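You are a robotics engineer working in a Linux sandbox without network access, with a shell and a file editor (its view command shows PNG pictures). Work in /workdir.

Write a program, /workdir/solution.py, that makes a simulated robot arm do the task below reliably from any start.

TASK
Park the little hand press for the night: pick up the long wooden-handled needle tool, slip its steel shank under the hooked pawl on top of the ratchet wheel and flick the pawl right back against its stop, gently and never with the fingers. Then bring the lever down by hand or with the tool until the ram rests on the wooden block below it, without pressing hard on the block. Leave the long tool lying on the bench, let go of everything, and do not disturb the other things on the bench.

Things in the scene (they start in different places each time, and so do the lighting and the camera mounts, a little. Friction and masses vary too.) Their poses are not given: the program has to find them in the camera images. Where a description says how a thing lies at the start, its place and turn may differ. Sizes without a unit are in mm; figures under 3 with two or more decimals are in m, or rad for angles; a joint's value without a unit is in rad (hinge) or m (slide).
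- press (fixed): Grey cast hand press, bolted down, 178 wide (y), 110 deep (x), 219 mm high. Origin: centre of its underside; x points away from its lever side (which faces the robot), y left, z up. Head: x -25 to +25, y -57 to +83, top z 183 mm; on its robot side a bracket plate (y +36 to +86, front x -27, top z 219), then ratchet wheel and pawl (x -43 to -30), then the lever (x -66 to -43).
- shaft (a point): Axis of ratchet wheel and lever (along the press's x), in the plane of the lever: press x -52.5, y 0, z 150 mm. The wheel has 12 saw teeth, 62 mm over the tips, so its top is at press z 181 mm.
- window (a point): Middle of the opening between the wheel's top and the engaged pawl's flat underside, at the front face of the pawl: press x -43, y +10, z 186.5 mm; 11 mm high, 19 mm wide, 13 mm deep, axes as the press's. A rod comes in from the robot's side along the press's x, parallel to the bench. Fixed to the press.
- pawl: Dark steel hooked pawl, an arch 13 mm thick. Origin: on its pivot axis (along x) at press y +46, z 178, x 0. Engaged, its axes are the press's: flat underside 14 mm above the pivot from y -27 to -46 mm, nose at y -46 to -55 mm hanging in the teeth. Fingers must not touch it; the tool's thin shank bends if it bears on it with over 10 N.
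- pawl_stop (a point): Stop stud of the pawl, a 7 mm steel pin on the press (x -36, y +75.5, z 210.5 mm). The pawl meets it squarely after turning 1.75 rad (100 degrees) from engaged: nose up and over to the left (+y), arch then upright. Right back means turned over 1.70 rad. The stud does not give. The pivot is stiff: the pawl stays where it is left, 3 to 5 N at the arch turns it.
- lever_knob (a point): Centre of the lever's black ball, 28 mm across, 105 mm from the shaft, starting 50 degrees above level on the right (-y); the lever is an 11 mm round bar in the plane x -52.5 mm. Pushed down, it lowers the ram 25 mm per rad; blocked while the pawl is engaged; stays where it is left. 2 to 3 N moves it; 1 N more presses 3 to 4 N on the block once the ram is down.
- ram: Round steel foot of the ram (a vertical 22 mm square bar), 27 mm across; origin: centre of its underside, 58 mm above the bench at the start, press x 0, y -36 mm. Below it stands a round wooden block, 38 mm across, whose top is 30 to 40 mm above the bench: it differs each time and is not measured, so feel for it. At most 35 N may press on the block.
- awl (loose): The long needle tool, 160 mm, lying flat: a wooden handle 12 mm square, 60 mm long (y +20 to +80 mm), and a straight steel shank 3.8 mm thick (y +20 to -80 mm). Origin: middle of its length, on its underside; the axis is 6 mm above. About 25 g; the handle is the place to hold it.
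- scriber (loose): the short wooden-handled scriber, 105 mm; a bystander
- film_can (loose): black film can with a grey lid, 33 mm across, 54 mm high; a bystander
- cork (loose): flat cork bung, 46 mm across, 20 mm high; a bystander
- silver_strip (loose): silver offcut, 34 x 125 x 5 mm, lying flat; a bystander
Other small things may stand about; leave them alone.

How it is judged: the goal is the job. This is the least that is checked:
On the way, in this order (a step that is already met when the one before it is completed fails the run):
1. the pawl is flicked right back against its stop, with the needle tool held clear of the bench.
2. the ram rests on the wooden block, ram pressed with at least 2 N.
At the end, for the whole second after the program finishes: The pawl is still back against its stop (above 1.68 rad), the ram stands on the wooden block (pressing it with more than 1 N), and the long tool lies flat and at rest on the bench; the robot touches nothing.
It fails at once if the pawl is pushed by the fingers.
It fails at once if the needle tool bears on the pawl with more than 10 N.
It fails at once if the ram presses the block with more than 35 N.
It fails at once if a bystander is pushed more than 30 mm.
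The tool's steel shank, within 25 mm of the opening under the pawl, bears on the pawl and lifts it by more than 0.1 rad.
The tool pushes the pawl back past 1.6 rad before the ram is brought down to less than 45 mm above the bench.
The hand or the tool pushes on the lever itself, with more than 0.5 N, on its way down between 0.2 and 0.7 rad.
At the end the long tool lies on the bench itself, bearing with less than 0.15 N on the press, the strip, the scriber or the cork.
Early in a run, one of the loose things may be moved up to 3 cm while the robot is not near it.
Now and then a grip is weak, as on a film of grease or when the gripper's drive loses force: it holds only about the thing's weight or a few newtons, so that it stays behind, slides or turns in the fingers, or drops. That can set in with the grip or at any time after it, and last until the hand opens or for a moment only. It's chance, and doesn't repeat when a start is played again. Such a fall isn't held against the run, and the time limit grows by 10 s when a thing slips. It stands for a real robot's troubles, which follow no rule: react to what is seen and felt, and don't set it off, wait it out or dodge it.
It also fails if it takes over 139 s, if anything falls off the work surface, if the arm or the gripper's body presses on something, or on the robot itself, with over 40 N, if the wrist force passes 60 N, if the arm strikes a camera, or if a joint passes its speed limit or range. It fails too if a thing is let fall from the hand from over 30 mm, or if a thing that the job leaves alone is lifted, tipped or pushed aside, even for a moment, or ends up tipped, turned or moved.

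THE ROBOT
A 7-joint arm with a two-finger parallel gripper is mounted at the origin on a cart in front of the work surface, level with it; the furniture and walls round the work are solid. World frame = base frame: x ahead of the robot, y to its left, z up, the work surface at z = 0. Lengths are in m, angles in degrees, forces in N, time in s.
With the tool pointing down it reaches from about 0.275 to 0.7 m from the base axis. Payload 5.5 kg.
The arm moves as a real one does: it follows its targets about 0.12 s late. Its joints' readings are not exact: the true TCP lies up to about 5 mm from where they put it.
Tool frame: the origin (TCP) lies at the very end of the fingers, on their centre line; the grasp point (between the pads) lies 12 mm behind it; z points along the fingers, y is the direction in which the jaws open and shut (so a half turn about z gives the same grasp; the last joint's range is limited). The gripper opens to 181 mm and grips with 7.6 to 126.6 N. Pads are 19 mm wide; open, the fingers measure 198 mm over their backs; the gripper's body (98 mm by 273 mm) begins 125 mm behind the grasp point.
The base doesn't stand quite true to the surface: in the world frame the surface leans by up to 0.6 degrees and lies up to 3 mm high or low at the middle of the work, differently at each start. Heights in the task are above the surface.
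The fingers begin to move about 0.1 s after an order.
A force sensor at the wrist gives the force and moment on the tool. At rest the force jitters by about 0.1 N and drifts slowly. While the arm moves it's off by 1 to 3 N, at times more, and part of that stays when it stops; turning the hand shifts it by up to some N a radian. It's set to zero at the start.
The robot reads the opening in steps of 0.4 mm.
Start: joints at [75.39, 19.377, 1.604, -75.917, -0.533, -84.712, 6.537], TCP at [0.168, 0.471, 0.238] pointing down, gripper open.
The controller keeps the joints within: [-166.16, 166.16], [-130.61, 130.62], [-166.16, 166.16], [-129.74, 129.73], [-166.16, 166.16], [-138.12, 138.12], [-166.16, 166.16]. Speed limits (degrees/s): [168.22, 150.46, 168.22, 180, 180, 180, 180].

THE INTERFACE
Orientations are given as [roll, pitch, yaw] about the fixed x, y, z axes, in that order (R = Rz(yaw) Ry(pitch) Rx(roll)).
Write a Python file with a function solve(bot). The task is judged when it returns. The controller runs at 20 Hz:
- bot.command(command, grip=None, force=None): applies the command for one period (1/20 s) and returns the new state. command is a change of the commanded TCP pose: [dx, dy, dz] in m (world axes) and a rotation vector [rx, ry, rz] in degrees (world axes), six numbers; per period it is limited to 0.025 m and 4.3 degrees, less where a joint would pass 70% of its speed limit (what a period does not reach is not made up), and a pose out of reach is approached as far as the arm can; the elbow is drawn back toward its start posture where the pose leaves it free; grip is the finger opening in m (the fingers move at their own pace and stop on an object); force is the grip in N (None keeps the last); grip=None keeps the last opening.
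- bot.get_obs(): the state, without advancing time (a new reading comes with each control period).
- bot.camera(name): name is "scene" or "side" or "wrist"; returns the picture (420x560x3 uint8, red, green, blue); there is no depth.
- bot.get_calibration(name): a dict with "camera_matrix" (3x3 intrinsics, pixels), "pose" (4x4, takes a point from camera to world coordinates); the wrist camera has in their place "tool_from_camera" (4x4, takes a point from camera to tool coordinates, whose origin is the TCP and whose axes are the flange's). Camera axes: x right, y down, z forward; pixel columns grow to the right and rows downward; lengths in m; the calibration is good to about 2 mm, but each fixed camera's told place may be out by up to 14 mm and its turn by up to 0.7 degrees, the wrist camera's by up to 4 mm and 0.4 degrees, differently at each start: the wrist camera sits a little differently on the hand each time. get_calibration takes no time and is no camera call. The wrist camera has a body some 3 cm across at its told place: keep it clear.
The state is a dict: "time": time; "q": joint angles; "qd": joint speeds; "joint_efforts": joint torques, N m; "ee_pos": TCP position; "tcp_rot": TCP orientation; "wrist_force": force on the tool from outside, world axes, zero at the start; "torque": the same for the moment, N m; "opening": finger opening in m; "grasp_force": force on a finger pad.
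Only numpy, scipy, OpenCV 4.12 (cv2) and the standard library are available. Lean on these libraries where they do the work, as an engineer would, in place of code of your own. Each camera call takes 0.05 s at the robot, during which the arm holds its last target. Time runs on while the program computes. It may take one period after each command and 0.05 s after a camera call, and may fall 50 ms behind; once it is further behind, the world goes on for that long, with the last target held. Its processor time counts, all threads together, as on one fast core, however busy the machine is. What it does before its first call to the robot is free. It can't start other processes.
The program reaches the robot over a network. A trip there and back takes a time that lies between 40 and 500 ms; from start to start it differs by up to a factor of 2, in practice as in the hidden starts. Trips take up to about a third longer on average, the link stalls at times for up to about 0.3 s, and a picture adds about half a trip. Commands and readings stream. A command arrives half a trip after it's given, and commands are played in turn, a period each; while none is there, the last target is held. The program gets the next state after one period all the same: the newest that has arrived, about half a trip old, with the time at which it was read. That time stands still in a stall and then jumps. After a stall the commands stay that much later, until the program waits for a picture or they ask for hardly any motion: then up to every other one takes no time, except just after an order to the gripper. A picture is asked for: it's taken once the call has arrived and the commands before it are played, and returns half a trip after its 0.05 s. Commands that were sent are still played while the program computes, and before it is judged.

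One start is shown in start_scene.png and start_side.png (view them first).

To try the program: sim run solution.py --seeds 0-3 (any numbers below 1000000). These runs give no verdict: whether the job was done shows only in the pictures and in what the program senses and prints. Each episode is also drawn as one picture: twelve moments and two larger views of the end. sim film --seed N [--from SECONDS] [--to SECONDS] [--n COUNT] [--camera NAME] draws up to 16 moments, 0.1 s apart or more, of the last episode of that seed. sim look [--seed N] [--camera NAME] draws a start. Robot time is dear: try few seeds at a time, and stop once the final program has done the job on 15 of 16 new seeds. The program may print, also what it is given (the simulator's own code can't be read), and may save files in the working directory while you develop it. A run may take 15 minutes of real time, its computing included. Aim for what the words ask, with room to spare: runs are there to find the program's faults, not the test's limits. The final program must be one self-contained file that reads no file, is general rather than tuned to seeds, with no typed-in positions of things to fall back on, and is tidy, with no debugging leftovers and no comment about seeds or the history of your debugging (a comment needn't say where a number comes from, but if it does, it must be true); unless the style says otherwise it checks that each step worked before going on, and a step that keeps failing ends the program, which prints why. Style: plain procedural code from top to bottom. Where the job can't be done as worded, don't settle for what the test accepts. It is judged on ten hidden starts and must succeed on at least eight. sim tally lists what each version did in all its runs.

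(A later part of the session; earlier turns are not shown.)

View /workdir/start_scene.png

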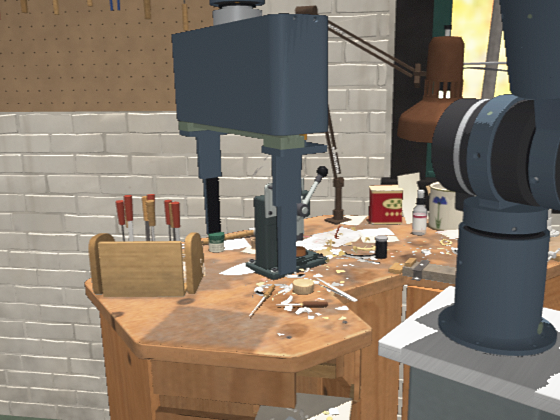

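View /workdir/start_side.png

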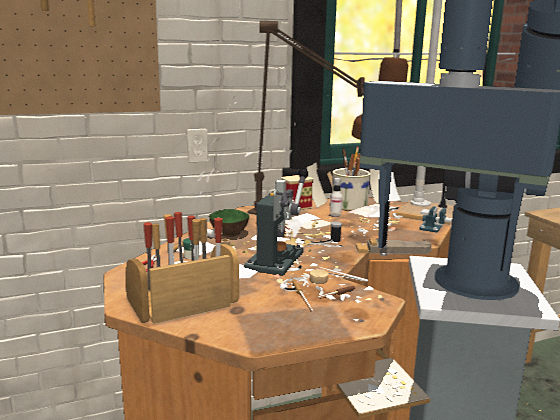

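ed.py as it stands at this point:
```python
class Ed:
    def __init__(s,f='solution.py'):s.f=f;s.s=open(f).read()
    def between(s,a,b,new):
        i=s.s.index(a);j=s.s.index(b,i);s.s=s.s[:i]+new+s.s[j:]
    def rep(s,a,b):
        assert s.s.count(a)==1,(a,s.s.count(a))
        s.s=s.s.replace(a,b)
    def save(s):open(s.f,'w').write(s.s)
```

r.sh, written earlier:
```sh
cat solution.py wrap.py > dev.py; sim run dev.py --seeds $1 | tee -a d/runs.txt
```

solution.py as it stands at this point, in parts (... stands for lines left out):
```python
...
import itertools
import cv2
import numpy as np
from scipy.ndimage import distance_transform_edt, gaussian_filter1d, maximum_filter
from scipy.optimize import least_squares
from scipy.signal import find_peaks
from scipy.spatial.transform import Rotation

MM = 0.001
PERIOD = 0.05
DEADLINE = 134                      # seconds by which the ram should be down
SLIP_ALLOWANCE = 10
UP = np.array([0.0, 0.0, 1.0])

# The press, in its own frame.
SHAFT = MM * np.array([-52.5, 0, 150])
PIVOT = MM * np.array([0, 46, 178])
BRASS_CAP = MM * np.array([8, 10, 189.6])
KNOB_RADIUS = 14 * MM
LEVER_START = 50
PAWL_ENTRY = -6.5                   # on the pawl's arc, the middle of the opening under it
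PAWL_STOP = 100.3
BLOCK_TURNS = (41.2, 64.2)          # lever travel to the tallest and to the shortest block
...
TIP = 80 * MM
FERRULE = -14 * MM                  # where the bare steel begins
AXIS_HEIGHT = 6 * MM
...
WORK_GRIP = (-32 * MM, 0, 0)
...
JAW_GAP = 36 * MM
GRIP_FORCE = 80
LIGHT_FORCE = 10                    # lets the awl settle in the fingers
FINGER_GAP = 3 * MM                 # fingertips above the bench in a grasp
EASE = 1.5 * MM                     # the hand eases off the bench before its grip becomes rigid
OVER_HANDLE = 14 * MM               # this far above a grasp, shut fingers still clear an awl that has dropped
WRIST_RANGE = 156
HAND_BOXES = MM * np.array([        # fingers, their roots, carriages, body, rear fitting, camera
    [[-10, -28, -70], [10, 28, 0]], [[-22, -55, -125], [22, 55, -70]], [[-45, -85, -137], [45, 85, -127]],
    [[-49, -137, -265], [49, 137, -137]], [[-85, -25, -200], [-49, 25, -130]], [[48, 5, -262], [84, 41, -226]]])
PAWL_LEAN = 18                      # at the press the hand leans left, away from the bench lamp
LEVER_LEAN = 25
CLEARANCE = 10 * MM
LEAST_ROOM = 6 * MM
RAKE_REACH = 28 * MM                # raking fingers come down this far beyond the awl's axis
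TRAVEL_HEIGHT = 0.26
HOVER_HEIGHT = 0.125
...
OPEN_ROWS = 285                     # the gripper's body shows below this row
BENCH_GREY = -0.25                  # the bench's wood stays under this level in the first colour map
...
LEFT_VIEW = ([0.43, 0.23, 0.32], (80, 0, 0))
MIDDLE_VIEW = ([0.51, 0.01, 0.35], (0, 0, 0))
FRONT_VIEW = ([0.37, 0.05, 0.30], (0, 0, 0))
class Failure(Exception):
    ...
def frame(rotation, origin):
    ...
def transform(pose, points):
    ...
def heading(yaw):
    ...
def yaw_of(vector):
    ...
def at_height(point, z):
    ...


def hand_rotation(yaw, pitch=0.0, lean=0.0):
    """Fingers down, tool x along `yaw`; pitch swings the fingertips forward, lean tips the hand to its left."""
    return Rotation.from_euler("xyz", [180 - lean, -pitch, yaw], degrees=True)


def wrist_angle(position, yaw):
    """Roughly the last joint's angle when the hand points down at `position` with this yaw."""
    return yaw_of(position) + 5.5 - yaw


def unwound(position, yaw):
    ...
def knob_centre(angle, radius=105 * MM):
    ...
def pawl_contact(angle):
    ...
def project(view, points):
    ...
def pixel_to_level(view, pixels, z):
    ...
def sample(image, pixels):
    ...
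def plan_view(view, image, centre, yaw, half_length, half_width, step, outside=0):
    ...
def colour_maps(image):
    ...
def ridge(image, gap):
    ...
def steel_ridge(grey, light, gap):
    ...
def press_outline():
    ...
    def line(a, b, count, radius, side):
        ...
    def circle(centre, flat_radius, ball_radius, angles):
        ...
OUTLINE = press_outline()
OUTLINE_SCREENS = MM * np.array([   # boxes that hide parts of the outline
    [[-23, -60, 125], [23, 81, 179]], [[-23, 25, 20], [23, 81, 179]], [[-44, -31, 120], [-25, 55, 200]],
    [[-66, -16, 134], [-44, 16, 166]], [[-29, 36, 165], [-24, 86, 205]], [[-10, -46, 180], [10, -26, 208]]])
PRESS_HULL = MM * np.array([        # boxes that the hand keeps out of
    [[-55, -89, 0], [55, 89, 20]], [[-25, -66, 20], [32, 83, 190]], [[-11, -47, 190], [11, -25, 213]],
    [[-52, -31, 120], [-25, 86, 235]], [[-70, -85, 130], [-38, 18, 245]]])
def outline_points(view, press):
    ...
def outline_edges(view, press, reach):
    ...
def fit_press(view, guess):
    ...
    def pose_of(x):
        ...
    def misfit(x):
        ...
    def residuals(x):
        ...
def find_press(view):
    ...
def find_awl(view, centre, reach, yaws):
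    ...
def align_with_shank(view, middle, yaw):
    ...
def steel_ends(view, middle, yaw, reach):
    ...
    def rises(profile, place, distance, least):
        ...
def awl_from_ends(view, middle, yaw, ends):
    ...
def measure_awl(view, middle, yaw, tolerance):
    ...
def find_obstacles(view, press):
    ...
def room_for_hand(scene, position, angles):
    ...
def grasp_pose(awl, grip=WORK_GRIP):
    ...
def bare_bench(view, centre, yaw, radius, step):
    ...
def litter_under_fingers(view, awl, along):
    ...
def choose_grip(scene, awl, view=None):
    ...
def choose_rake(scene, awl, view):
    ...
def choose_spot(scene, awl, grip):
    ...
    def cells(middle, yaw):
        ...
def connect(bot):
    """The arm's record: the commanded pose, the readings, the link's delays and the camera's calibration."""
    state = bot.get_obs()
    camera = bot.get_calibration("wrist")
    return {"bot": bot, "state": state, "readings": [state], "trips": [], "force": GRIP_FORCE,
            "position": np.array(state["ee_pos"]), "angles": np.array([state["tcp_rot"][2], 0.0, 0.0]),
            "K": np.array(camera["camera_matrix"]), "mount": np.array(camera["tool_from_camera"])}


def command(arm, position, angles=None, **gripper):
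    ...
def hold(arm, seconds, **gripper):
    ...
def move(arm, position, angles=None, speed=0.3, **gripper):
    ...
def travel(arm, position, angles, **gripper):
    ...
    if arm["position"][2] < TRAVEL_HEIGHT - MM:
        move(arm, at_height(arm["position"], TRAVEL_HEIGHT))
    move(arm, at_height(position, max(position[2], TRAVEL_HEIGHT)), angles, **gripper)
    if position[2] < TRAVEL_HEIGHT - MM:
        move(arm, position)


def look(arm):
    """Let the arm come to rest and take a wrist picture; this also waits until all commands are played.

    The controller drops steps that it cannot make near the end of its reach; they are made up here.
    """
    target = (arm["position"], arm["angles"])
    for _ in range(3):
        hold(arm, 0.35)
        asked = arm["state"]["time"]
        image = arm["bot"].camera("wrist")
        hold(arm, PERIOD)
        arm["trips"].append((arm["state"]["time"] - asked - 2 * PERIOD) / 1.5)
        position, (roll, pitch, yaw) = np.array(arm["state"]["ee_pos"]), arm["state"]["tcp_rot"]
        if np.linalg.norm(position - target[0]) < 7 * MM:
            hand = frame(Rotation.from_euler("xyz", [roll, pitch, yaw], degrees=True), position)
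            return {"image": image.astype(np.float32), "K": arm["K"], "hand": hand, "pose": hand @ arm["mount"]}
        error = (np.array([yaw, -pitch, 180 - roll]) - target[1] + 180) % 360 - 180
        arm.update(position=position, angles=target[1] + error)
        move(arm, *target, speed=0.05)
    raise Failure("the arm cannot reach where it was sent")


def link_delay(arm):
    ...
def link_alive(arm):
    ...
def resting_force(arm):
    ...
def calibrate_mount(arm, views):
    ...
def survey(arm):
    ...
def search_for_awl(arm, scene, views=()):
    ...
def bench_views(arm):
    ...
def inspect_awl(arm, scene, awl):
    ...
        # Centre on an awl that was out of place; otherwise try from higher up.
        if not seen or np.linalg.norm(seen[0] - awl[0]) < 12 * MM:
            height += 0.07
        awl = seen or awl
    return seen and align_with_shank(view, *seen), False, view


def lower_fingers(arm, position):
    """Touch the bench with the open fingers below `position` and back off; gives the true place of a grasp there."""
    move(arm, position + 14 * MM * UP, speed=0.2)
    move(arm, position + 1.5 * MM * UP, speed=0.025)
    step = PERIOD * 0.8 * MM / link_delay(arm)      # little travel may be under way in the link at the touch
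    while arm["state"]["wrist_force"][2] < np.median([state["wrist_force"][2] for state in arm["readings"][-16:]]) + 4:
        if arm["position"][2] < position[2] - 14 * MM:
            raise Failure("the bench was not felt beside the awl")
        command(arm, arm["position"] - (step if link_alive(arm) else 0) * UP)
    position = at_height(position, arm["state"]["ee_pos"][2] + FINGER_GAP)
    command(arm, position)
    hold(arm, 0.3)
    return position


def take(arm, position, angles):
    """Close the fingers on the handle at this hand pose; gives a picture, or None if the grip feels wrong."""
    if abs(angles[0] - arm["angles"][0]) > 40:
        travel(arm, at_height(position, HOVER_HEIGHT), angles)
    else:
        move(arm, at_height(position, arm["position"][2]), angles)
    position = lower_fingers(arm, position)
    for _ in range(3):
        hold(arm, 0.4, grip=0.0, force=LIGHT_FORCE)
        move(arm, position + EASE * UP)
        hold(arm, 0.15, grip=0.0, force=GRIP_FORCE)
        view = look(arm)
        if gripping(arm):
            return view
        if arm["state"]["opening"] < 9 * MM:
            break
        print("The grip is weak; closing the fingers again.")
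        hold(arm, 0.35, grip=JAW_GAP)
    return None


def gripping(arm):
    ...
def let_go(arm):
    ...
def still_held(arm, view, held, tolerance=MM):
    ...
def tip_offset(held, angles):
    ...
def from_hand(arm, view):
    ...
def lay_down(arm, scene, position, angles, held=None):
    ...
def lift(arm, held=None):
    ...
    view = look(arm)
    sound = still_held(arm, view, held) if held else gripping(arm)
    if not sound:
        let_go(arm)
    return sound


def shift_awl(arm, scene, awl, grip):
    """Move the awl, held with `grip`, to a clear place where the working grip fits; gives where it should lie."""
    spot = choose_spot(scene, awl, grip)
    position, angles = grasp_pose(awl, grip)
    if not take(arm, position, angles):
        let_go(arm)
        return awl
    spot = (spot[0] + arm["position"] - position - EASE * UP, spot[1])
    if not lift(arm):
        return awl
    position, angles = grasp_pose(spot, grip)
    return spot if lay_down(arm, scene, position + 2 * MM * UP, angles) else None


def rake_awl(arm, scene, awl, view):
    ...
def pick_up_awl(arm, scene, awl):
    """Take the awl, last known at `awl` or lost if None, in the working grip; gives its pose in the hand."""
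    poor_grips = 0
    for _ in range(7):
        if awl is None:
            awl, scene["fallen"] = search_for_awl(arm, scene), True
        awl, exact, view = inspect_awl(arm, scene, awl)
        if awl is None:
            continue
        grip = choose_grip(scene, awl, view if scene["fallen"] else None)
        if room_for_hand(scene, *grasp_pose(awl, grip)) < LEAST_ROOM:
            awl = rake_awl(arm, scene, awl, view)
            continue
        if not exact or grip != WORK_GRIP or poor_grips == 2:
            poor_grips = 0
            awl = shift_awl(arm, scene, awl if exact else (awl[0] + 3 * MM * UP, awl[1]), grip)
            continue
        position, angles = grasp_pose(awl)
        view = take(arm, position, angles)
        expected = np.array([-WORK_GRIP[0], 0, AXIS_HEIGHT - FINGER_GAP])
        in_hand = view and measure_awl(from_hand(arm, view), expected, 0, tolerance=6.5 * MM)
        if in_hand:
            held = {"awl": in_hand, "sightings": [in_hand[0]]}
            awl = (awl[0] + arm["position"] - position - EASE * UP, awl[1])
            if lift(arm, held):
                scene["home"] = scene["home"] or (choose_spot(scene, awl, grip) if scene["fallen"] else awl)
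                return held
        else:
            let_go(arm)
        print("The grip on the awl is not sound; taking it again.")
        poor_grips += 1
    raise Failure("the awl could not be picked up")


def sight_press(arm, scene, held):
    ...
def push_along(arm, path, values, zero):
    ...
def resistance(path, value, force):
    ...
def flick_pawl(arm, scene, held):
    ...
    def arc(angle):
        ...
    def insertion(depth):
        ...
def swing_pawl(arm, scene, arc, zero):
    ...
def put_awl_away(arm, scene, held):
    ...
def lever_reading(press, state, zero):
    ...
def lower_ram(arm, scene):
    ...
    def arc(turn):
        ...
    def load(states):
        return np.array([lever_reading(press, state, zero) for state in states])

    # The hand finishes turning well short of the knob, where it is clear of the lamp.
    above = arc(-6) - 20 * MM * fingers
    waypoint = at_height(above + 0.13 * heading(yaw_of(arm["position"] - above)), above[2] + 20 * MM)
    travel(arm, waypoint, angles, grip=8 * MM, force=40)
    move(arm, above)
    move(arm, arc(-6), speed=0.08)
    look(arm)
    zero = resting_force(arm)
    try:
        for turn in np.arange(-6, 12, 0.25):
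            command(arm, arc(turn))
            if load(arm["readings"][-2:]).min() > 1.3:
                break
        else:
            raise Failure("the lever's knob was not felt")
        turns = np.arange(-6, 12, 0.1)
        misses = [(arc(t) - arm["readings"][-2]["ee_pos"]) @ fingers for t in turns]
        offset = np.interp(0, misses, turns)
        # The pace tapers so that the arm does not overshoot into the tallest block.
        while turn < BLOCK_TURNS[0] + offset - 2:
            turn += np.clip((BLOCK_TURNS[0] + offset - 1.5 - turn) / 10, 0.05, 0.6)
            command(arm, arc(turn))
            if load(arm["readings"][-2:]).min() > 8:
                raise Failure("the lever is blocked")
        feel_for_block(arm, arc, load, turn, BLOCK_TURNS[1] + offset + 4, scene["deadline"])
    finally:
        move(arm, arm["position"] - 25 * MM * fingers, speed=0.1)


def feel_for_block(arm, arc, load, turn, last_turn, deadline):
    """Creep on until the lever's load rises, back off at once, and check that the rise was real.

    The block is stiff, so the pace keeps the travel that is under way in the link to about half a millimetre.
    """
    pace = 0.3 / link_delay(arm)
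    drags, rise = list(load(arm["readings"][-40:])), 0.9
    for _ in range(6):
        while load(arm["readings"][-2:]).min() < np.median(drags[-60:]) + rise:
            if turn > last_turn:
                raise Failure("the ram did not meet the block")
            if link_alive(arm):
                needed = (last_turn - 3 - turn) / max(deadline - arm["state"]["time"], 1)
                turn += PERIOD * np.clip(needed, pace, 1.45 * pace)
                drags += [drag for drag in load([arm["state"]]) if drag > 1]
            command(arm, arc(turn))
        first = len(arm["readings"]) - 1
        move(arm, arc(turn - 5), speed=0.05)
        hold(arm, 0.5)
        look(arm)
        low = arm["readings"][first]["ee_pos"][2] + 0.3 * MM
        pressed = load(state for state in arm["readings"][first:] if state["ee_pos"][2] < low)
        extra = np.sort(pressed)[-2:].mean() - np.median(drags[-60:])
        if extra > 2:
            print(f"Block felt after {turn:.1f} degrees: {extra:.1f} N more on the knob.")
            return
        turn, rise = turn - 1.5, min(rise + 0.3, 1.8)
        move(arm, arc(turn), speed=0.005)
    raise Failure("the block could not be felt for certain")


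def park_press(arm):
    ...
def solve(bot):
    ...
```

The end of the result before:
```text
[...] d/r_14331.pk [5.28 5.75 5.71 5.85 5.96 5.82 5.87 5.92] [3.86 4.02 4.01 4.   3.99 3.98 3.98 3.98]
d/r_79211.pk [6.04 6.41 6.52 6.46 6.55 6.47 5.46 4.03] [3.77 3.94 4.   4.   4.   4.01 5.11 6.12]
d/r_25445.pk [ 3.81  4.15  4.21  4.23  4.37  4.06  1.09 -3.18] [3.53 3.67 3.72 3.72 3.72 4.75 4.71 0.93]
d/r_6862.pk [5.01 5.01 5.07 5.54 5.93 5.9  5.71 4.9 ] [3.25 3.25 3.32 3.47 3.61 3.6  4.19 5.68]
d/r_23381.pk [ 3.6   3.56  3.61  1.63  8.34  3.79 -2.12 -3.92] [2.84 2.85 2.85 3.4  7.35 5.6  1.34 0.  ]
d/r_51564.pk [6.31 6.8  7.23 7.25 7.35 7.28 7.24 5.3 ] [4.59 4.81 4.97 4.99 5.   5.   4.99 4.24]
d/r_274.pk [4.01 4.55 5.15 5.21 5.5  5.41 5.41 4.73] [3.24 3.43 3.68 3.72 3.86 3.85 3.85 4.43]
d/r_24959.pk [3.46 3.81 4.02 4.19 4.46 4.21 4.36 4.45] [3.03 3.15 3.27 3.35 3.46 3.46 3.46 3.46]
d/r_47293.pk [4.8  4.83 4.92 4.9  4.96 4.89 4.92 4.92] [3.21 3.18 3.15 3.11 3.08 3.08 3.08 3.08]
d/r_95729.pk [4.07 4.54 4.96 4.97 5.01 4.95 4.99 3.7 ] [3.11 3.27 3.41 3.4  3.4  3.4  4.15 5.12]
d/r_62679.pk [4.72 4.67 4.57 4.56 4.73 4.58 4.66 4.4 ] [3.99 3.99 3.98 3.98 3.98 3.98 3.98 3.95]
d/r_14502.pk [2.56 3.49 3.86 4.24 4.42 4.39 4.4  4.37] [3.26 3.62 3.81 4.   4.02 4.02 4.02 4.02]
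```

```bash
cd /workdir && cat > s8.py <<'E'
from solution import *
import pickle,glob
np.set_printoptions(suppress=True,precision=4,linewidth=200)
L=[]
for f in glob.glob('d/r_*.pk'):L+=pickle.load(open(f,'rb'))['log'][::60]
P=np.array([o['ee_pos'] for o in L]);Q=np.radians([o['q'] for o in L]);RR=Rotation.from_euler('xyz',[o['tcp_rot'] for o in L],degrees=True)
def chain(s):
    R=Rotation.identity(len(Q));out=[]
    for j in range(7):
        R=R*Rotation.from_rotvec(s[j]*Q[:,j,None]*np.eye(3)[2-j%2]);out.append(R)
    return out
best=min(((np.std((chain(s)[-1].inv()*RR).as_matrix(),axis=0).sum(),s) for s in itertools.product((1,-1),repeat=7)));print(best)
C=chain(best[1]);A=np.concatenate([np.tile(np.eye(3)[:,2:],(len(Q),1,1))]+[C[j].as_matrix()[:,:,k:k+1] for j,k in((0,0),(0,1),(1,2),(2,0),(2,1),(3,0),(3,2),(4,0),(4,1),(5,0),(5,2))],2).reshape(-1,12)
x=np.linalg.lstsq(A,P.ravel(),rcond=None)[0];print(x,np.abs(A@x-P.ravel()).max())
E
python3 s8.py
```

```text
(np.float64(1.5255089115622917e-15), (1, 1, 1, -1, 1, -1, 1))
[ 0.3215 -0.      0.0998  0.4307 -0.     -0.089   0.      0.3528  0.     -0.0638 -0.      0.456 ] 8.881784197001252e-16
```

```bash
cd /workdir && cat > e7.py <<'E'
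from ed import Ed
e=Ed()
e.rep("DEADLINE = 134 ","DEADLINE = 128 ")
e.rep('''UP = np.array([0.0, 0.0, 1.0])
''','''UP = np.array([0.0, 0.0, 1.0])
SHOULDER = 0.3215 * UP              # on the axis of the arm's second joint
''')
e.rep('''def wrist_angle(''','''def hand_angles(rotation, near):
    """The yaw, pitch and lean of a hand rotation, unwound to lie near the given ones."""
    roll, pitch, yaw = rotation.as_euler("xyz", degrees=True)
    return near + (np.array([yaw, -pitch, 180 - roll]) - near + 180) % 360 - 180


def wrist_angle(''')
e.between("        position, (roll, pitch, yaw) =","        move(arm, *target",'''        position = np.array(arm["state"]["ee_pos"])
        rotation = Rotation.from_euler("xyz", arm["state"]["tcp_rot"], degrees=True)
        if np.linalg.norm(position - target[0]) < 7 * MM:
            hand = frame(rotation, position)
            return {"image": image.astype(np.float32), "K": arm["K"], "hand": hand, "pose": hand @ arm["mount"]}
        arm.update(position=position, angles=hand_angles(rotation, target[1]))
''')
e.rep('''def look(arm):''','''def shrug(arm, distance):
    """Raise the hand with the shoulder alone: the wrist's quicker joints would first drag the fingertips sideways."""
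    reach = arm["position"] - SHOULDER
    turn = Rotation.from_rotvec(heading(arm["state"]["q"][0] - 90) * distance / np.linalg.norm(reach))
    angles = hand_angles(turn * hand_rotation(*arm["angles"]), arm["angles"])
    move(arm, SHOULDER + turn.apply(reach), angles, speed=0.06)


def look(arm):''')
e.rep('''        first = len(arm["readings"]) - 1
        move(arm, arc(turn - 5), speed=0.05)
        hold(arm, 0.5)
''','''        first, angles = len(arm["readings"]) - 1, arm["angles"]
        shrug(arm, 7 * MM)
        hold(arm, 0.5)
''')
e.rep("move(arm, arc(turn), speed=0.005)","move(arm, arc(turn), angles, speed=0.005)")
e.rep('''    position = at_height(position, arm["state"]["ee_pos"][2] + FINGER_GAP)
    command''','''    position = at_height(position, arm["state"]["ee_pos"][2] + FINGER_GAP)
    command''')
e.save()
E
python3 e7.py; awk 'length>120' solution.py; sh r.sh 301,302,304,305 | grep -v "choose_grip\|find_awl\|still_held (True"; cat > s9.py <<'E'
import pickle,sys,numpy as np,glob,os
np.set_printoptions(suppress=True,linewidth=200,precision=1)
for fn in sorted(glob.glob('d/r_*.pk'),key=os.path.getmtime)[-int(sys.argv[1]):]:
    L=pickle.load(open(fn,'rb'))['log'];I=[i for i,o in enumerate(L) if 'feel_for_block' in o['fn']]
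    if not I:continue
    F=np.array([o['wrist_force'] for o in L]);F-=np.median(F[I[-150:]],0);f=F[:,2];e=I[-1]+1;k=e-30+f[e-30:e].argmax();print(fn,f[k-4:k+9],np.linalg.norm(F[k-4:k+9,:2],axis=1).max().round(1))
E
python3 s9.py 4
```

```text
seed 301: ran (128.01 s, 0.99 s of it while the program computed)
  peaks (forces smoothed over 0.04 s; joint_speed as a share of its limit): {'wrist_N': 26.63, 'joint_speed': 0.46}
  printed:
    id 274
      [5.4 p1] find_press [504.2 -65.4  -3.8] 19.0 q0.71
      [5.4 p1] search_for_awl [388.7 184.7   2.2] 136.0
      [10.9 p2] measure_awl [373.3 175.3   3. ] 135.4
      [18.2 p2] lower_fingers ('dz mm', np.float64(0.4))
      [20.4 p3] measure_awl [32.2  0.2  3.3] -0.2
      [27.4 p5] sight_press (True, array([503.2, -66. ,  -4.1]), '')
    Stop felt at 104.4 degrees: 6.0 N, against 2.5 N on the way.
        gap to pawl mm 6.1 max 6.2
      [48.4 p7] flick_pawl True
      [58.6 p9] measure_awl [374.  175.    3.7] 134.6
    Block felt after 63.3 degrees: 4.0 N more on the knob.
      [125.4 p11] feel_for_block (np.float64(39.5), np.float64(0.3))
      [125.9 p11] lower_ram ('trip', np.float64(0.56))
    The press is parked.
seed 302: ran (103.57 s, 1.13 s of it while the program computed)
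  peaks (forces smoothed over 0.04 s; joint_speed as a share of its limit): {'wrist_N': 23.95, 'joint_speed': 0.41}
  printed:
    id 63942
      [5.2 p1] find_press [540.  -20.2  -3.1] 12.2 q0.82
      [5.2 p1] search_for_awl [472.  225.    2.9] 64.0
      [9.5 p2] measure_awl [446.7 200.7   4.1] 65.4
      [9.5 p2] choose_spot [410.2 270.9   4.1] 40.0
      [15.5 p2] lower_fingers ('dz mm', np.float64(1.4))
      [28.4 p6] measure_awl [409.9 269.6   2.8] 38.8
      [33.0 p6] lower_fingers ('dz mm', np.float64(2.3))
      [34.8 p7] measure_awl [33.8 -1.   2. ] -0.3
      [40.7 p9] sight_press (True, array([541.2, -20.4,  -3.4]), '')
    Stop felt at 105.6 degrees: 5.5 N, against 2.5 N on the way.
        gap to pawl mm 7.6 max 6.0
      [62.0 p11] flick_pawl True
      [71.1 p13] measure_awl [412.5 268.9   2.8] 37.3
    Block felt after 47.4 degrees: 3.8 N more on the knob.
      [101.2 p15] feel_for_block (np.float64(37.4), np.float64(-1.8))
      [101.6 p15] lower_ram ('trip', np.float64(0.4))
    The press is parked.
seed 304: ran (118.33 s, 0.96 s of it while the program computed)
  peaks (forces smoothed over 0.04 s; joint_speed as a share of its limit): {'wrist_N': 15.77, 'joint_speed': 0.48}
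  printed:
    id 29127
      [5.2 p1] find_press [529.4 -34.9  -0.5] -20.7 q0.91
      [5.2 p1] search_for_awl [457.1 297.6   5.5] 168.0
      [10.9 p2] measure_awl [476.1 289.8   7. ] 169.5
      [17.2 p2] lower_fingers ('dz mm', np.float64(0.7))
    The grip is weak; closing the fingers again.
    The grip is weak; closing the fingers again.
      [23.4 p5] measure_awl [31.6 -0.1  1.2] -0.3
      [30.7 p7] sight_press (True, array([530.5, -32.6,   0.3]), '')
    Stop felt at 104.7 degrees: 5.1 N, against 2.6 N on the way.
        gap to pawl mm 4.3 max 5.4
      [51.4 p9] flick_pawl True
      [61.9 p11] measure_awl [479.7 291.2   8.5] 169.5
    Block felt after 63.5 degrees: 5.0 N more on the knob.
      [115.9 p13] feel_for_block (np.float64(41.3), np.float64(2.1))
      [116.3 p13] lower_ram ('trip', np.float64(0.38))
    The press is parked.
seed 305: ran (103.7 s, 1.1 s of it while the program computed)
  peaks (forces smoothed over 0.04 s; joint_speed as a share of its limit): {'wrist_N': 24.61, 'joint_speed': 0.5}
  printed:
    id 58824
      [5.5 p1] find_press [546.2 -14.   -1.8] -8.1 q0.87
      [5.5 p1] search_for_awl [388.2 194.1   4.2] 196.0
      [10.1 p2] measure_awl [378.4 223.1   4.6] 195.5
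      [10.1 p2] choose_spot [430.3 230.8   4.6] 320.0
      [17.4 p2] lower_fingers ('dz mm', np.float64(1.1))
      [34.0 p6] measure_awl [428.1 232.4   6.8] 319.3
      [42.7 p6] lower_fingers ('dz mm', np.float64(-1.0))
      [44.7 p7] measure_awl [31.6 -0.1  4. ] 0.1
      [50.7 p9] sight_press (True, array([546.7, -11.9,  -3. ]), '')
    Stop felt at 106.5 degrees: 6.2 N, against 2.7 N on the way.
        gap to pawl mm 6.0 max 6.3
      [72.7 p11] flick_pawl True
      [81.5 p13] measure_awl [427.3 234.    8.4] 321.4
    Block felt after 44.3 degrees: 6.2 N more on the knob.
      [101.2 p15] feel_for_block (np.float64(40.5), np.float64(1.3))
      [101.6 p15] lower_ram ('trip', np.float64(0.5))
    The press is parked.
seed 301 drawn, picture: /workdir/pics/film_68_301.png
seed 302 drawn, picture: /workdir/pics/film_68_302.png
seed 304 drawn, picture: /workdir/pics/film_68_304.png
seed 305 drawn, picture: /workdir/pics/film_68_305.png
4 run
d/r_58824.pk [ 5.7  5.8  6.   6.3  6.4  5.2  2.4 -2.1 -2.8 -2.5 -2.1 -2.4 -2.2] 6.2
d/r_63942.pk [ 3.4  3.5  3.9  4.2  4.2  4.2  3.6  2.4  0.5 -2.1 -3.6 -3.3 -3.3] 1.8
d/r_29127.pk [ 5.1  5.3  5.4  5.3  5.4  5.3  4.3 -0.7 -3.7 -3.1 -3.3 -3.3 -3.7] 2.8
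d/r_274.pk [1.7 2.1 3.1 3.7 4.  3.9 3.8 3.9 3.6 3.5 3.1 2.9 2.5] 3.9
```

```bash
cd /workdir && python3 -c "
import pickle,numpy as np
for id in (29127,6862):
  L=pickle.load(open(f'd/r_{id}.pk','rb'))['log']
  print([(round(o['time'],1),round(o['opening']*1000,1),round(o['grasp_force'],1),round(float(o['wrist_force'][2]))) for o in L[::3] if 17.5<o['time']<24])
"; md5sum solution.py; sim run solution.py --seeds 400-403 | tee d/final.txt
```

```text
[(17.5, 35.9, 0.0, 0), (17.7, 28.8, 0.0, -1), (17.8, 11.7, 10.0, -1), (18.0, 11.7, 6.3, 0), (18.1, 12.1, 4.0, 0), (18.3, 12.1, 4.0, 0), (19.1, 12.1, 4.0, 0), (19.2, 12.1, 4.0, 0), (19.4, 12.1, 4.0, 0), (19.5, 13.5, 0.0, 0), (19.7, 34.8, 0.0, 0), (19.8, 35.9, 0.0, 0), (20.0, 16.0, 0.0, 0), (20.1, 11.7, 10.0, 0), (20.3, 11.7, 10.0, 0), (20.4, 11.0, 80.5, 0), (20.6, 11.4, 19.4, 2), (21.3, 11.7, 19.4, 2), (21.4, 11.7, 19.4, 2), (21.6, 11.7, 19.4, 2), (21.8, 26.6, 0.0, 0), (21.9, 35.5, 0.0, 0), (22.0, 35.9, 0.0, 0), (22.2, 11.7, 10.0, 0), (22.4, 11.7, 10.0, 12), (22.5, 11.7, 10.0, 12), (22.6, 11.7, 10.0, 10), (23.4, 10.7, 80.0, 14), (23.4, 10.7, 80.0, 14), (23.7, 10.7, 80.0, 15), (23.9, 10.7, 80.0, 15)]
[(17.6, 35.9, 2.7, 5), (17.7, 35.9, 4.8, 10), (17.9, 35.9, 8.3, 17), (18.1, 35.9, 11.6, 23), (18.2, 35.9, 13.4, 27), (18.4, 35.9, 9.3, 19), (18.5, 35.9, 8.8, 18), (18.6, 20.9, 3.0, 6), (18.8, 11.7, 11.6, 6), (19.0, 11.7, 13.9, 8), (19.1, 11.7, 12.3, 4), (20.1, 11.7, 22.2, 0), (20.3, 11.7, 22.2, 0), (20.4, 11.7, 22.2, 0), (20.6, 11.7, 22.2, 0), (20.7, 23.8, 0.0, 0), (20.8, 34.8, 0.0, 0), (20.9, 35.9, 0.0, 0), (21.2, 19.2, 0.0, 0), (21.3, 11.7, 10.0, 0), (21.5, 11.7, 10.0, 0), (21.6, 11.7, 10.0, 0), (22.5, 11.0, 80.0, 0), (22.7, 11.0, 80.0, 0), (22.8, 11.0, 80.0, 0), (23.0, 11.0, 80.0, 0), (23.1, 11.0, 80.0, -2)]
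7f2e417046889ed689ecebc5ba950f51  solution.py
seed 400: ran (118.39 s, 1.16 s of it while the program computed)
  peaks (forces smoothed over 0.04 s; joint_speed as a share of its limit): {'wrist_N': 23.02, 'joint_speed': 0.53}
  printed:
    Stop felt at 104.1 degrees: 5.7 N, against 2.7 N on the way.
    Block felt after 55.8 degrees: 7.3 N more on the knob.
    The press is parked.
seed 401: ran (86.78 s, 0.97 s of it while the program computed)
  peaks (forces smoothed over 0.04 s; joint_speed as a share of its limit): {'wrist_N': 15.05, 'joint_speed': 0.48}
  printed:
    Stop felt at 104.6 degrees: 5.7 N, against 2.9 N on the way.
    Block felt after 46.3 degrees: 6.3 N more on the knob.
    The press is parked.
seed 402: ran (127.05 s, 1.48 s of it while the program computed)
  peaks (forces smoothed over 0.04 s; joint_speed as a share of its limit): {'wrist_N': 21.68, 'joint_speed': 0.49}
  printed:
    Stop felt at 104.6 degrees: 5.9 N, against 2.7 N on the way.
    Block felt after 63.3 degrees: 3.9 N more on the knob.
    The press is parked.
seed 403: ran (80.46 s, 1.05 s of it while the program computed)
  peaks (forces smoothed over 0.04 s; joint_speed as a share of its limit): {'wrist_N': 21.94, 'joint_speed': 0.3}
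  printed:
    Stop felt at 103.9 degrees: 6.0 N, against 2.8 N on the way.
    Block felt after 44.6 degrees: 5.2 N more on the knob.
    The press is parked.
seed 400 drawn, picture: /workdir/pics/film_72_400.png
seed 401 drawn, picture: /workdir/pics/film_72_401.png
seed 402 drawn, picture: /workdir/pics/film_72_402.png
seed 403 drawn, picture: /workdir/pics/film_72_403.png
4 run
```

```bash
cd /workdir && sim run solution.py --seeds 404-407 | tee -a d/final.txt
```

View /workdir/pics/film_72_400.png

```text
seed 404: stopped at 139.01 s: out of time (139.01 s, 1.97 s of it while the program computed)
  peaks (forces smoothed over 0.04 s; joint_speed as a share of its limit): {'wrist_N': 27.97, 'joint_speed': 0.46}
  printed:
    The pawl is not back yet; taking a fresh grip on the awl.
    Stop felt at 106.6 degrees: 6.0 N, against 2.7 N on the way.
seed 405: ran (111.03 s, 0.99 s of it while the program computed)
  peaks (forces smoothed over 0.04 s; joint_speed as a share of its limit): {'wrist_N': 19.95, 'joint_speed': 0.48}
  printed:
    Stop felt at 103.4 degrees: 5.7 N, against 2.5 N on the way.
    Block felt after 61.6 degrees: 4.6 N more on the knob.
    The press is parked.
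seed 406: ran (73.48 s, 1.01 s of it while the program computed)
  peaks (forces smoothed over 0.04 s; joint_speed as a share of its limit): {'wrist_N': 20.07, 'joint_speed': 0.39}
  printed:
    Stop felt at 103.7 degrees: 5.6 N, against 2.9 N on the way.
    Block felt after 43.4 degrees: 5.0 N more on the knob.
    The press is parked.
seed 407: ran (110.45 s, 1.07 s of it while the program computed)
  peaks (forces smoothed over 0.04 s; joint_speed as a share of its limit): {'wrist_N': 19.33, 'joint_speed': 0.64}
  printed:
    Stop felt at 106.3 degrees: 6.4 N, against 2.9 N on the way.
    Block felt after 51.5 degrees: 5.4 N more on the knob.
    The press is parked.
seed 404 drawn, picture: /workdir/pics/film_76_404.png
seed 405 drawn, picture: /workdir/pics/film_76_405.png
seed 406 drawn, picture: /workdir/pics/film_76_406.png
seed 407 drawn, picture: /workdir/pics/film_76_407.png
4 run
```

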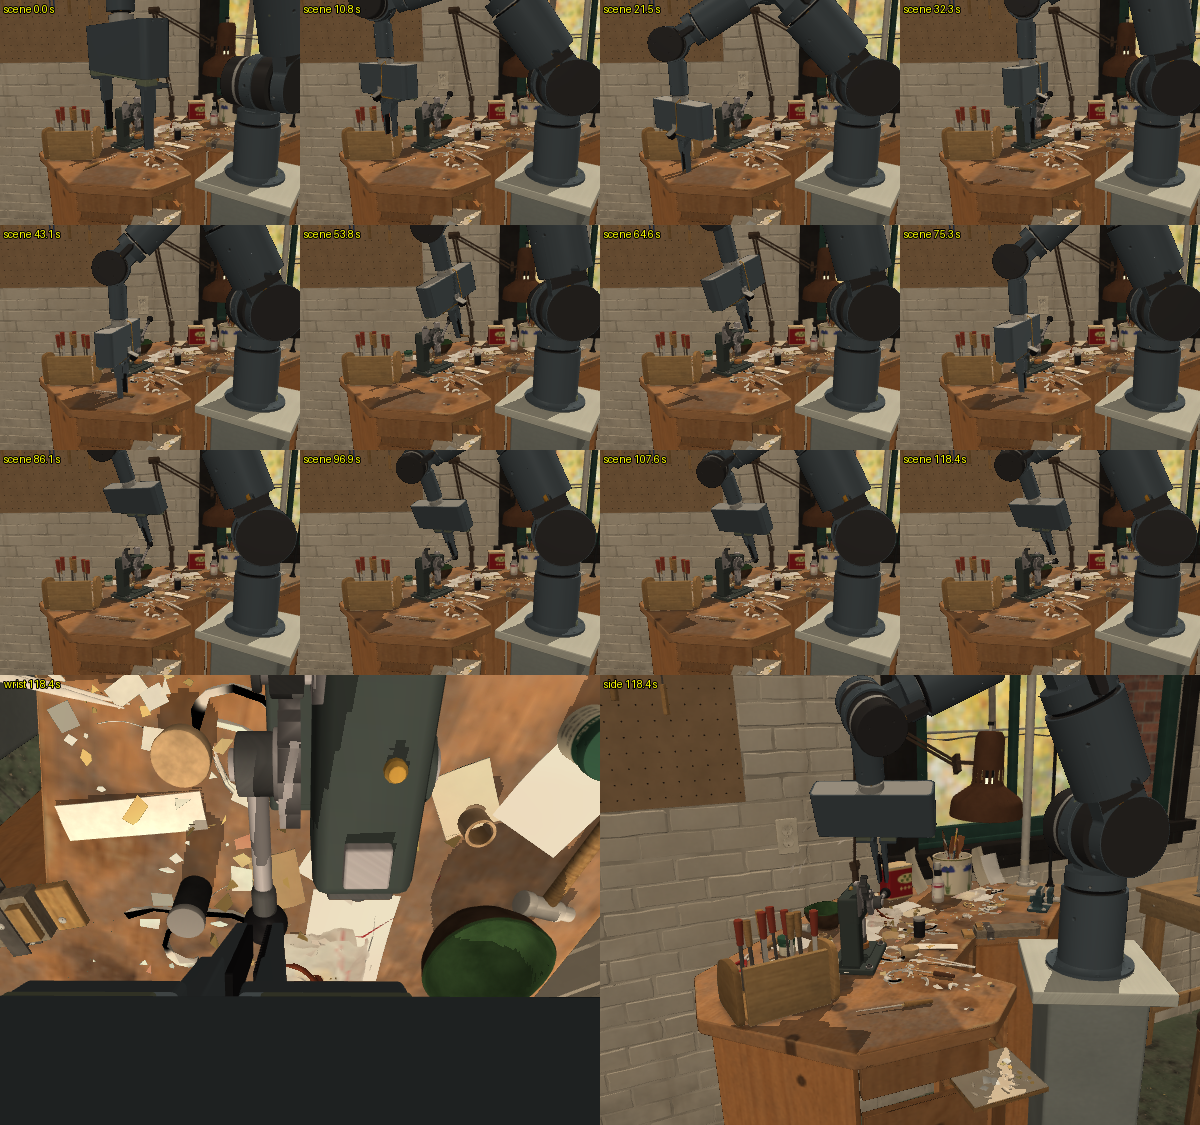

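View /workdir/pics/film_76_404.png

```bash
cd /workdir && sim film --seed 404 --from 9 --to 69 --n 16 --camera wrist; cat > fT.py <<'E'

def put_awl_away(arm,scene,held):
    raise Failure('probe ends after first try')
E
cat solution.py wrap.py fT.py > devT.py; sim run devT.py --seeds 404 | tee -a d/runs.txt
```

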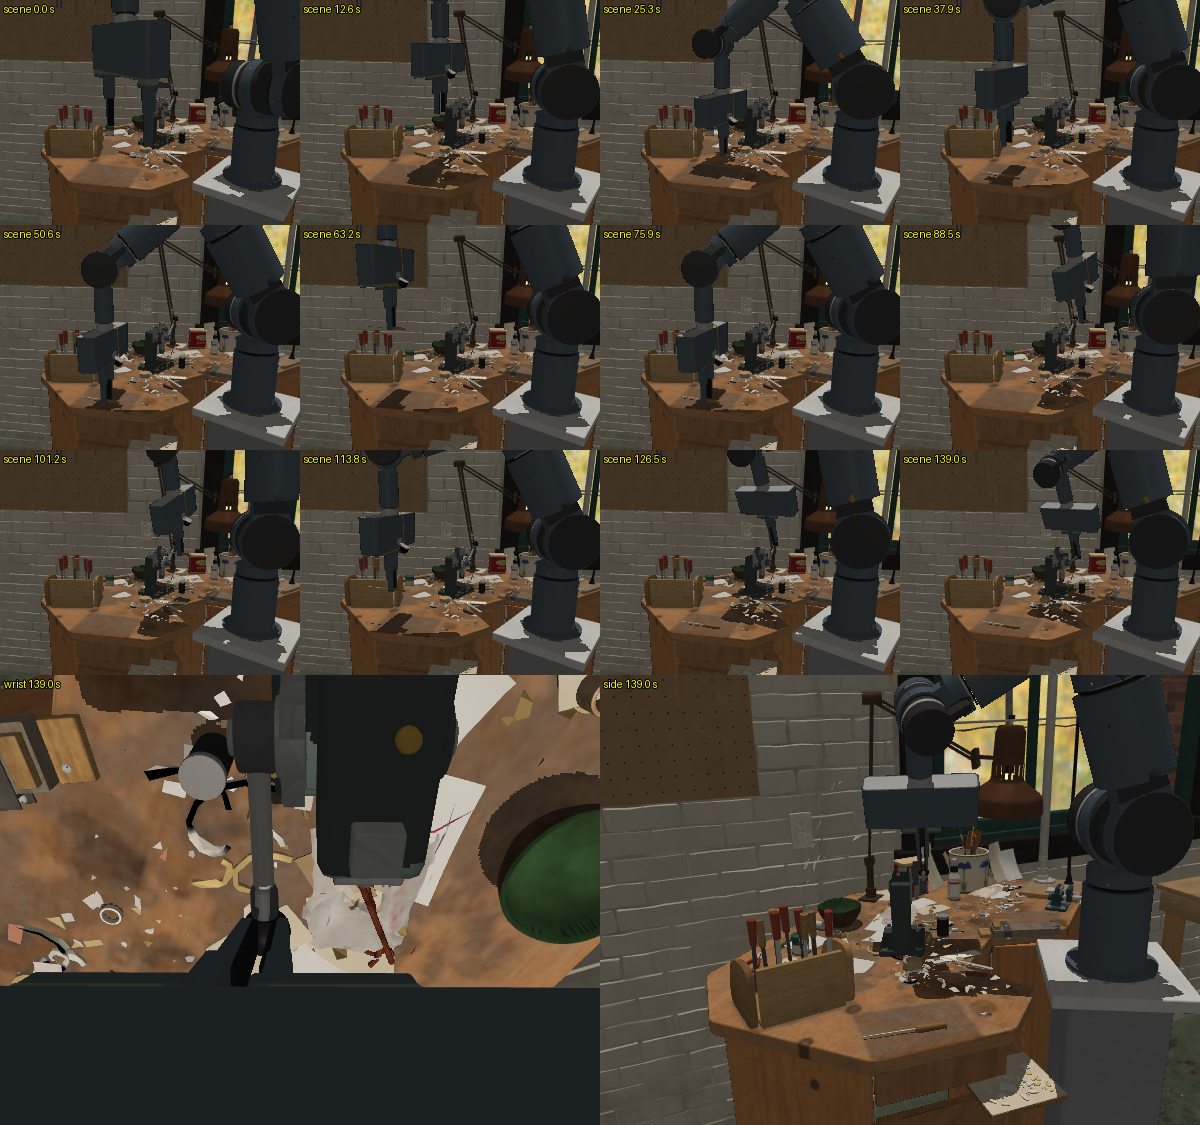

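```text
picture: /workdir/pics/part_5_404.png
seed 404: ran (86.94 s, 2.05 s of it while the program computed)
  peaks (forces smoothed over 0.04 s; joint_speed as a share of its limit): {'wrist_N': 27.87, 'joint_speed': 0.4}
  printed:
    id 9880
      [5.4 p1] find_press [ 492.2 -105.6   -1.1] 3.8 q0.61
      [5.4 p1] find_awl 0.73
      [5.4 p1] find_awl 0.96
      [5.4 p1] search_for_awl [463.3 134.2   4.9] 184.0
      [5.4 p1] choose_grip ((-0.032, 180, 0), np.float64(0.018))
      [10.5 p2] find_awl 1.0
      [10.5 p2] measure_awl None
      [13.0 p3] find_awl 1.0
      [13.0 p3] measure_awl None
      [13.0 p3] choose_grip ((-0.032, 180, 0), np.float64(0.021))
      [13.0 p3] choose_spot [430.1 330.7   7.9] 20.0
      [23.8 p3] lower_fingers ('dz mm', np.float64(-3.1))
      [36.6 p6] choose_grip ((-0.032, 0, 0), np.float64(0.067))
      [41.5 p7] find_awl 1.0
      [41.5 p7] measure_awl [431.6 337.8   6.4] 24.1
      [41.5 p7] choose_grip ((-0.032, 0, 0), np.float64(0.056))
      [51.6 p7] lower_fingers ('dz mm', np.float64(-3.2))
    The grip is weak; closing the fingers again.
      [56.1 p9] measure_awl [32.2  0.2  3.3] -0.2
      [57.7 p10] still_held (True, array([ 0. , -0.1]))
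      [62.9 p11] still_held (True, array([ 0. , -0.2]))
      [62.9 p11] sight_press (True, array([ 496.1, -102.9,   -1.7]), '')
      [66.3 p12] still_held (True, array([ 0. , -0.3]))
    Stop felt at 106.4 degrees: 5.8 N, against 2.9 N on the way.
        gap to pawl mm 6.9 max 5.9
      [84.8 p13] flick_pawl True
    Stopped: probe ends after first try.
seed 404 drawn, picture: /workdir/pics/film_77_404.png
1 run
```

View /workdir/pics/part_5_404.png

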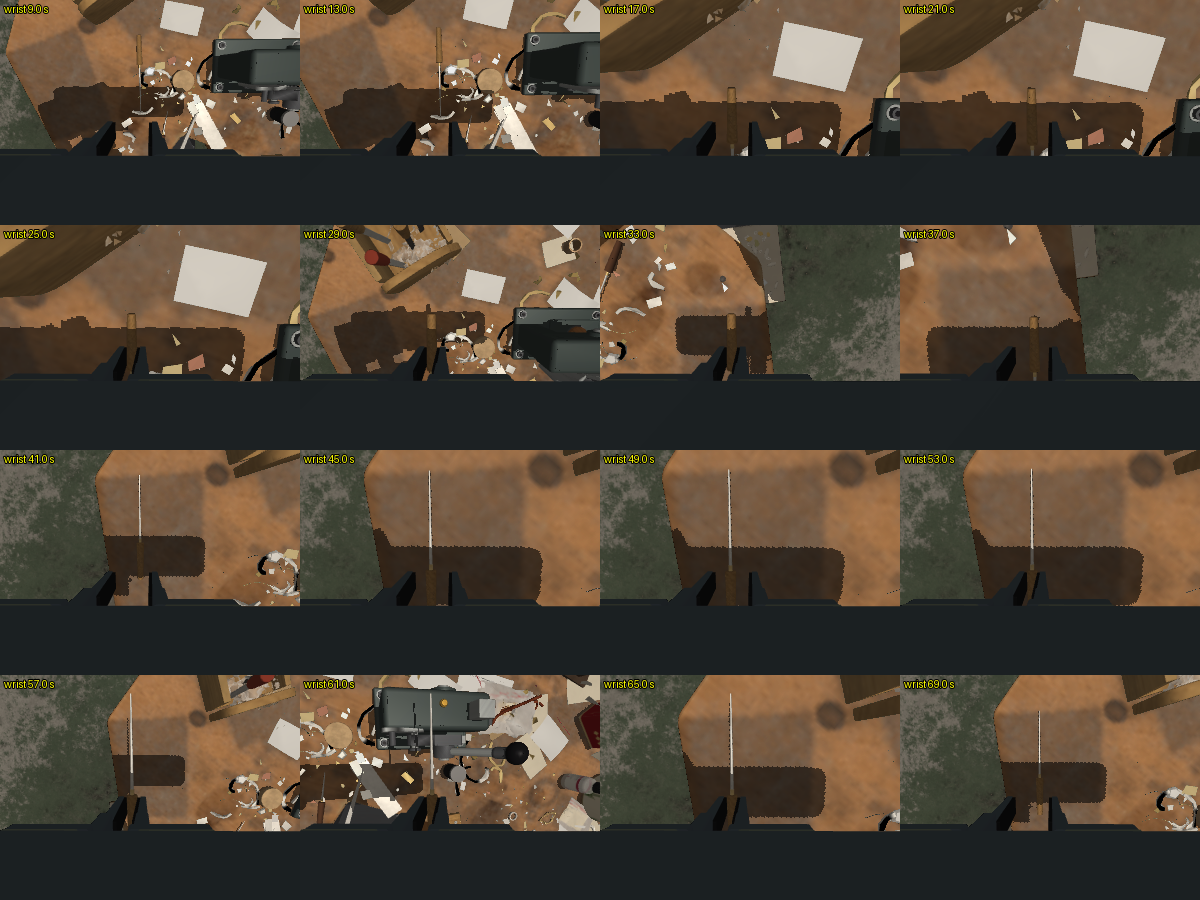

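```bash
cd /workdir && cp solution.py d/sol_v76.py && cat > e8.py <<'E'
from ed import Ed
e=Ed()
e.between("def lower_fingers(","    step = PERIOD * 0.8",'''def lower_fingers(arm, position):
    """Lower the open fingers to the height of a grasp near `position`, and give that place.

    The height is found by touching the bench, unless the upright hand has already touched it close by.
    """
    upright = abs(arm["angles"][1]) < 1
    known = upright and arm["touch"] is not None and np.linalg.norm(position - arm["touch"]) < 0.15
    if known:
        position = at_height(position, arm["touch"][2] - 0.5 * MM)
    move(arm, position + 14 * MM * UP, speed=0.2)
    move(arm, position + (0 if known else 1.5) * MM * UP, speed=0.025)
    if not known:
        position = at_height(position, touch_bench(arm) + FINGER_GAP)
        arm["touch"] = position if upright else None
        command(arm, position)
    hold(arm, 0.3)
    return position


def touch_bench(arm):
    """Creep down until the fingertips meet the bench; gives their height there."""
    lowest = arm["position"][2] - 15 * MM
''')
e.rep('''        if arm["position"][2] < position[2] - 14 * MM:''','''        if arm["position"][2] < lowest:''')
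e.rep('''    position = at_height(position, arm["state"]["ee_pos"][2] + FINGER_GAP)
    command(arm, position)
    hold(arm, 0.3)
    return position
''','''    return arm["state"]["ee_pos"][2]
''')
e.rep('''        hold(arm, 0.35, grip=JAW_GAP)
    return None''','''        hold(arm, 0.35, grip=JAW_GAP)
    arm["touch"] = None
    return None''')
e.rep('''awl, scene["fallen"] = search_for_awl(arm, scene), True''','''awl, scene["fallen"], arm["touch"] = search_for_awl(arm, scene), True, None''')
e.rep('''"trips": [], "force": GRIP_FORCE,''','''"trips": [], "force": GRIP_FORCE, "touch": None,''')
e.rep("shift_awl(arm, scene, awl if exact else (awl[0] + 3 * MM * UP, awl[1]), grip)","shift_awl(arm, scene, awl, grip)")
e.save()
E
python3 e8.py; awk 'length>120' solution.py; sh r.sh 404,203,105 | grep -v "choose_grip\|find_awl\|still_held (True"; python3 s9.py 3
```

```text
seed 404: stopped at 139.01 s: out of time (139.01 s, 1.87 s of it while the program computed)
  peaks (forces smoothed over 0.04 s; joint_speed as a share of its limit): {'wrist_N': 25.7, 'joint_speed': 0.46}
  printed:
    id 9880
      [5.4 p1] find_press [ 492.2 -105.6   -1.1] 3.8 q0.61
      [5.4 p1] search_for_awl [463.3 134.2   4.9] 184.0
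      [10.4 p2] measure_awl None
      [12.8 p3] measure_awl None
      [12.8 p3] choose_spot [430.1 330.7   4.9] 20.0
      [21.0 p3] lower_fingers ('dz mm', np.float64(-0.1))
      [38.7 p7] measure_awl [434.6 332.    6.8] 20.7
      [49.6 p7] lower_fingers ('dz mm', np.float64(-3.6))
      [51.8 p8] measure_awl [32.6 -0.3  6. ] -0.4
      [58.5 p10] sight_press (True, array([ 496.2, -102.9,   -1.7]), '')
    Stop felt at 105.7 degrees: 5.8 N, against 2.9 N on the way.
        gap to pawl mm 7.1 max 5.9
      [80.3 p12] flick_pawl True
      [90.2 p14] measure_awl [436.1 331.    4.8] 19.5
seed 203: ran (108.56 s, 1.23 s of it while the program computed)
  peaks (forces smoothed over 0.04 s; joint_speed as a share of its limit): {'wrist_N': 17.45, 'joint_speed': 0.49}
  printed:
    id 62679
      [5.5 p1] find_press [555.8 -83.4   3.9] -1.6 q0.78
      [5.5 p1] search_for_awl [459.  290.6   9.9] 52.0
      [10.2 p2] measure_awl [476.2 295.7   9.1] 54.9
      [10.2 p2] choose_spot [430.5 271.    9.1] 20.0
      [19.2 p2] lower_fingers ('dz mm', np.float64(-2.1))
      [32.3 p6] measure_awl [431.  272.3  10.9] 20.5
      [34.6 p6] lower_fingers ('dz mm', np.float64(-4.3))
      [36.7 p7] measure_awl [30.3 -0.   3.3] 0.1
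      [42.6 p9] sight_press (True, array([557.3, -81.1,   4.6]), '')
    Stop felt at 104.7 degrees: 5.2 N, against 2.5 N on the way.
        gap to pawl mm 4.8 max 5.4
      [63.5 p11] flick_pawl True
      [73.0 p13] measure_awl [430.9 269.2   8.9] 19.1
    Block felt after 53.3 degrees: 5.6 N more on the knob.
      [106.0 p15] feel_for_block (np.float64(41.5), np.float64(2.3))
      [106.5 p15] lower_ram ('trip', np.float64(0.5))
    The press is parked.
seed 105: ran (84.99 s, 1.05 s of it while the program computed)
  peaks (forces smoothed over 0.04 s; joint_speed as a share of its limit): {'wrist_N': 32.01, 'joint_speed': 0.41}
  printed:
    id 14502
      [4.9 p1] find_press [575.  39.   3.] 0.8 q0.81
      [4.9 p1] search_for_awl [478.2 237.8   9. ] 60.0
      [9.1 p2] measure_awl [465.  265.1  10.2] 59.6
      [9.1 p2] choose_rake ((array([0.4679, 0.2147, 0.0072]), (np.float64(-30.43609568476677), 0, 0)), array([-0.0259,  0.0152,  0.    ]))
      [19.3 p2] lower_fingers ('dz mm', np.float64(-1.5))
      [24.5 p3] measure_awl [438.1 280.7   7.9] 59.9
      [26.8 p3] lower_fingers ('dz mm', np.float64(0.3))
      [28.6 p4] measure_awl [35.7  0.1  5.8] 0.8
      [33.8 p6] sight_press (True, array([573. ,  39.5,   1.9]), '')
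    Stop felt at 103.6 degrees: 5.8 N, against 3.2 N on the way.
        gap to pawl mm 4.8 max 5.8
      [53.7 p8] flick_pawl True
      [58.8 p9] still_held (False, None)
      [61.7 p10] measure_awl [448.  275.8  11.2] 57.9
    Block felt after 46.8 degrees: 5.0 N more on the knob.
      [82.7 p12] feel_for_block (np.float64(41.4), np.float64(2.2))
      [83.1 p12] lower_ram ('trip', np.float64(0.32))
    The press is parked.
seed 105 drawn, picture: /workdir/pics/film_80_105.png
seed 203 drawn, picture: /workdir/pics/film_80_203.png
seed 404 drawn, picture: /workdir/pics/film_80_404.png
3 run
d/r_14502.pk [ 3.9  4.4  4.6  4.9  5.   4.8  3.6 -0.7 -4.1 -3.8 -4.  -3.8 -3.7] 2.7
d/r_62679.pk [ 4.7  5.1  5.6  5.9  6.2  5.7  5.2  4.7  3.3 -1.2 -3.4 -3.4 -3.6] 2.8
d/r_9880.pk [0.1 0.1 0.1 0.3 0.3 0.3 0.2 0.3 0.2 0.1 0.2 0.1 0.1] 2.8
```

```bash
cd /workdir && python3 - <<'E'
from ed import Ed
e=Ed()
e.rep('arm["touch"]) < 0.15','arm["touch"]) < 0.25')
e.rep("1.45 * pace","1.6 * pace")
e.rep("keeps the travel that is under way in the link to about half a millimetre.\n","keeps the travel that is under way in the link to about half a millimetre,\n    or somewhat more if time is short.\n")
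e.save()
E
awk 'length>120' solution.py; md5sum solution.py; sim run solution.py --seeds 404,500-502 | tee d/final2.txt
```

```text
e4ac34ddb66ed05443be1211e81ebb7f  solution.py
seed 404: ran (133.37 s, 1.81 s of it while the program computed)
  peaks (forces smoothed over 0.04 s; joint_speed as a share of its limit): {'wrist_N': 19.47, 'joint_speed': 0.43}
  printed:
    Stop felt at 103.9 degrees: 6.1 N, against 2.6 N on the way.
    Block felt after 66.0 degrees: 6.2 N more on the knob.
    The press is parked.
seed 500: ran (108.74 s, 0.9 s of it while the program computed)
  peaks (forces smoothed over 0.04 s; joint_speed as a share of its limit): {'wrist_N': 23.09, 'joint_speed': 0.46}
  printed:
    Stop felt at 103.6 degrees: 6.6 N, against 2.8 N on the way.
    Block felt after 60.3 degrees: 4.7 N more on the knob.
    The press is parked.
seed 501: ran (114.62 s, 1.03 s of it while the program computed)
  peaks (forces smoothed over 0.04 s; joint_speed as a share of its limit): {'wrist_N': 26.52, 'joint_speed': 0.46}
  printed:
    Stop felt at 104.2 degrees: 6.0 N, against 3.0 N on the way.
    Block felt after 64.9 degrees: 4.7 N more on the knob.
    The press is parked.
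seed 502: ran (14.27 s, 1.01 s of it while the program computed)
  peaks (forces smoothed over 0.04 s; joint_speed as a share of its limit): {'wrist_N': 2.15, 'joint_speed': 0.29}
  printed:
    Stopped: there is no room for the hand round the awl.
seed 404 drawn, picture: /workdir/pics/film_84_404.png
seed 500 drawn, picture: /workdir/pics/film_84_500.png
seed 501 drawn, picture: /workdir/pics/film_84_501.png
seed 502 drawn, picture: /workdir/pics/film_84_502.png
4 run
```

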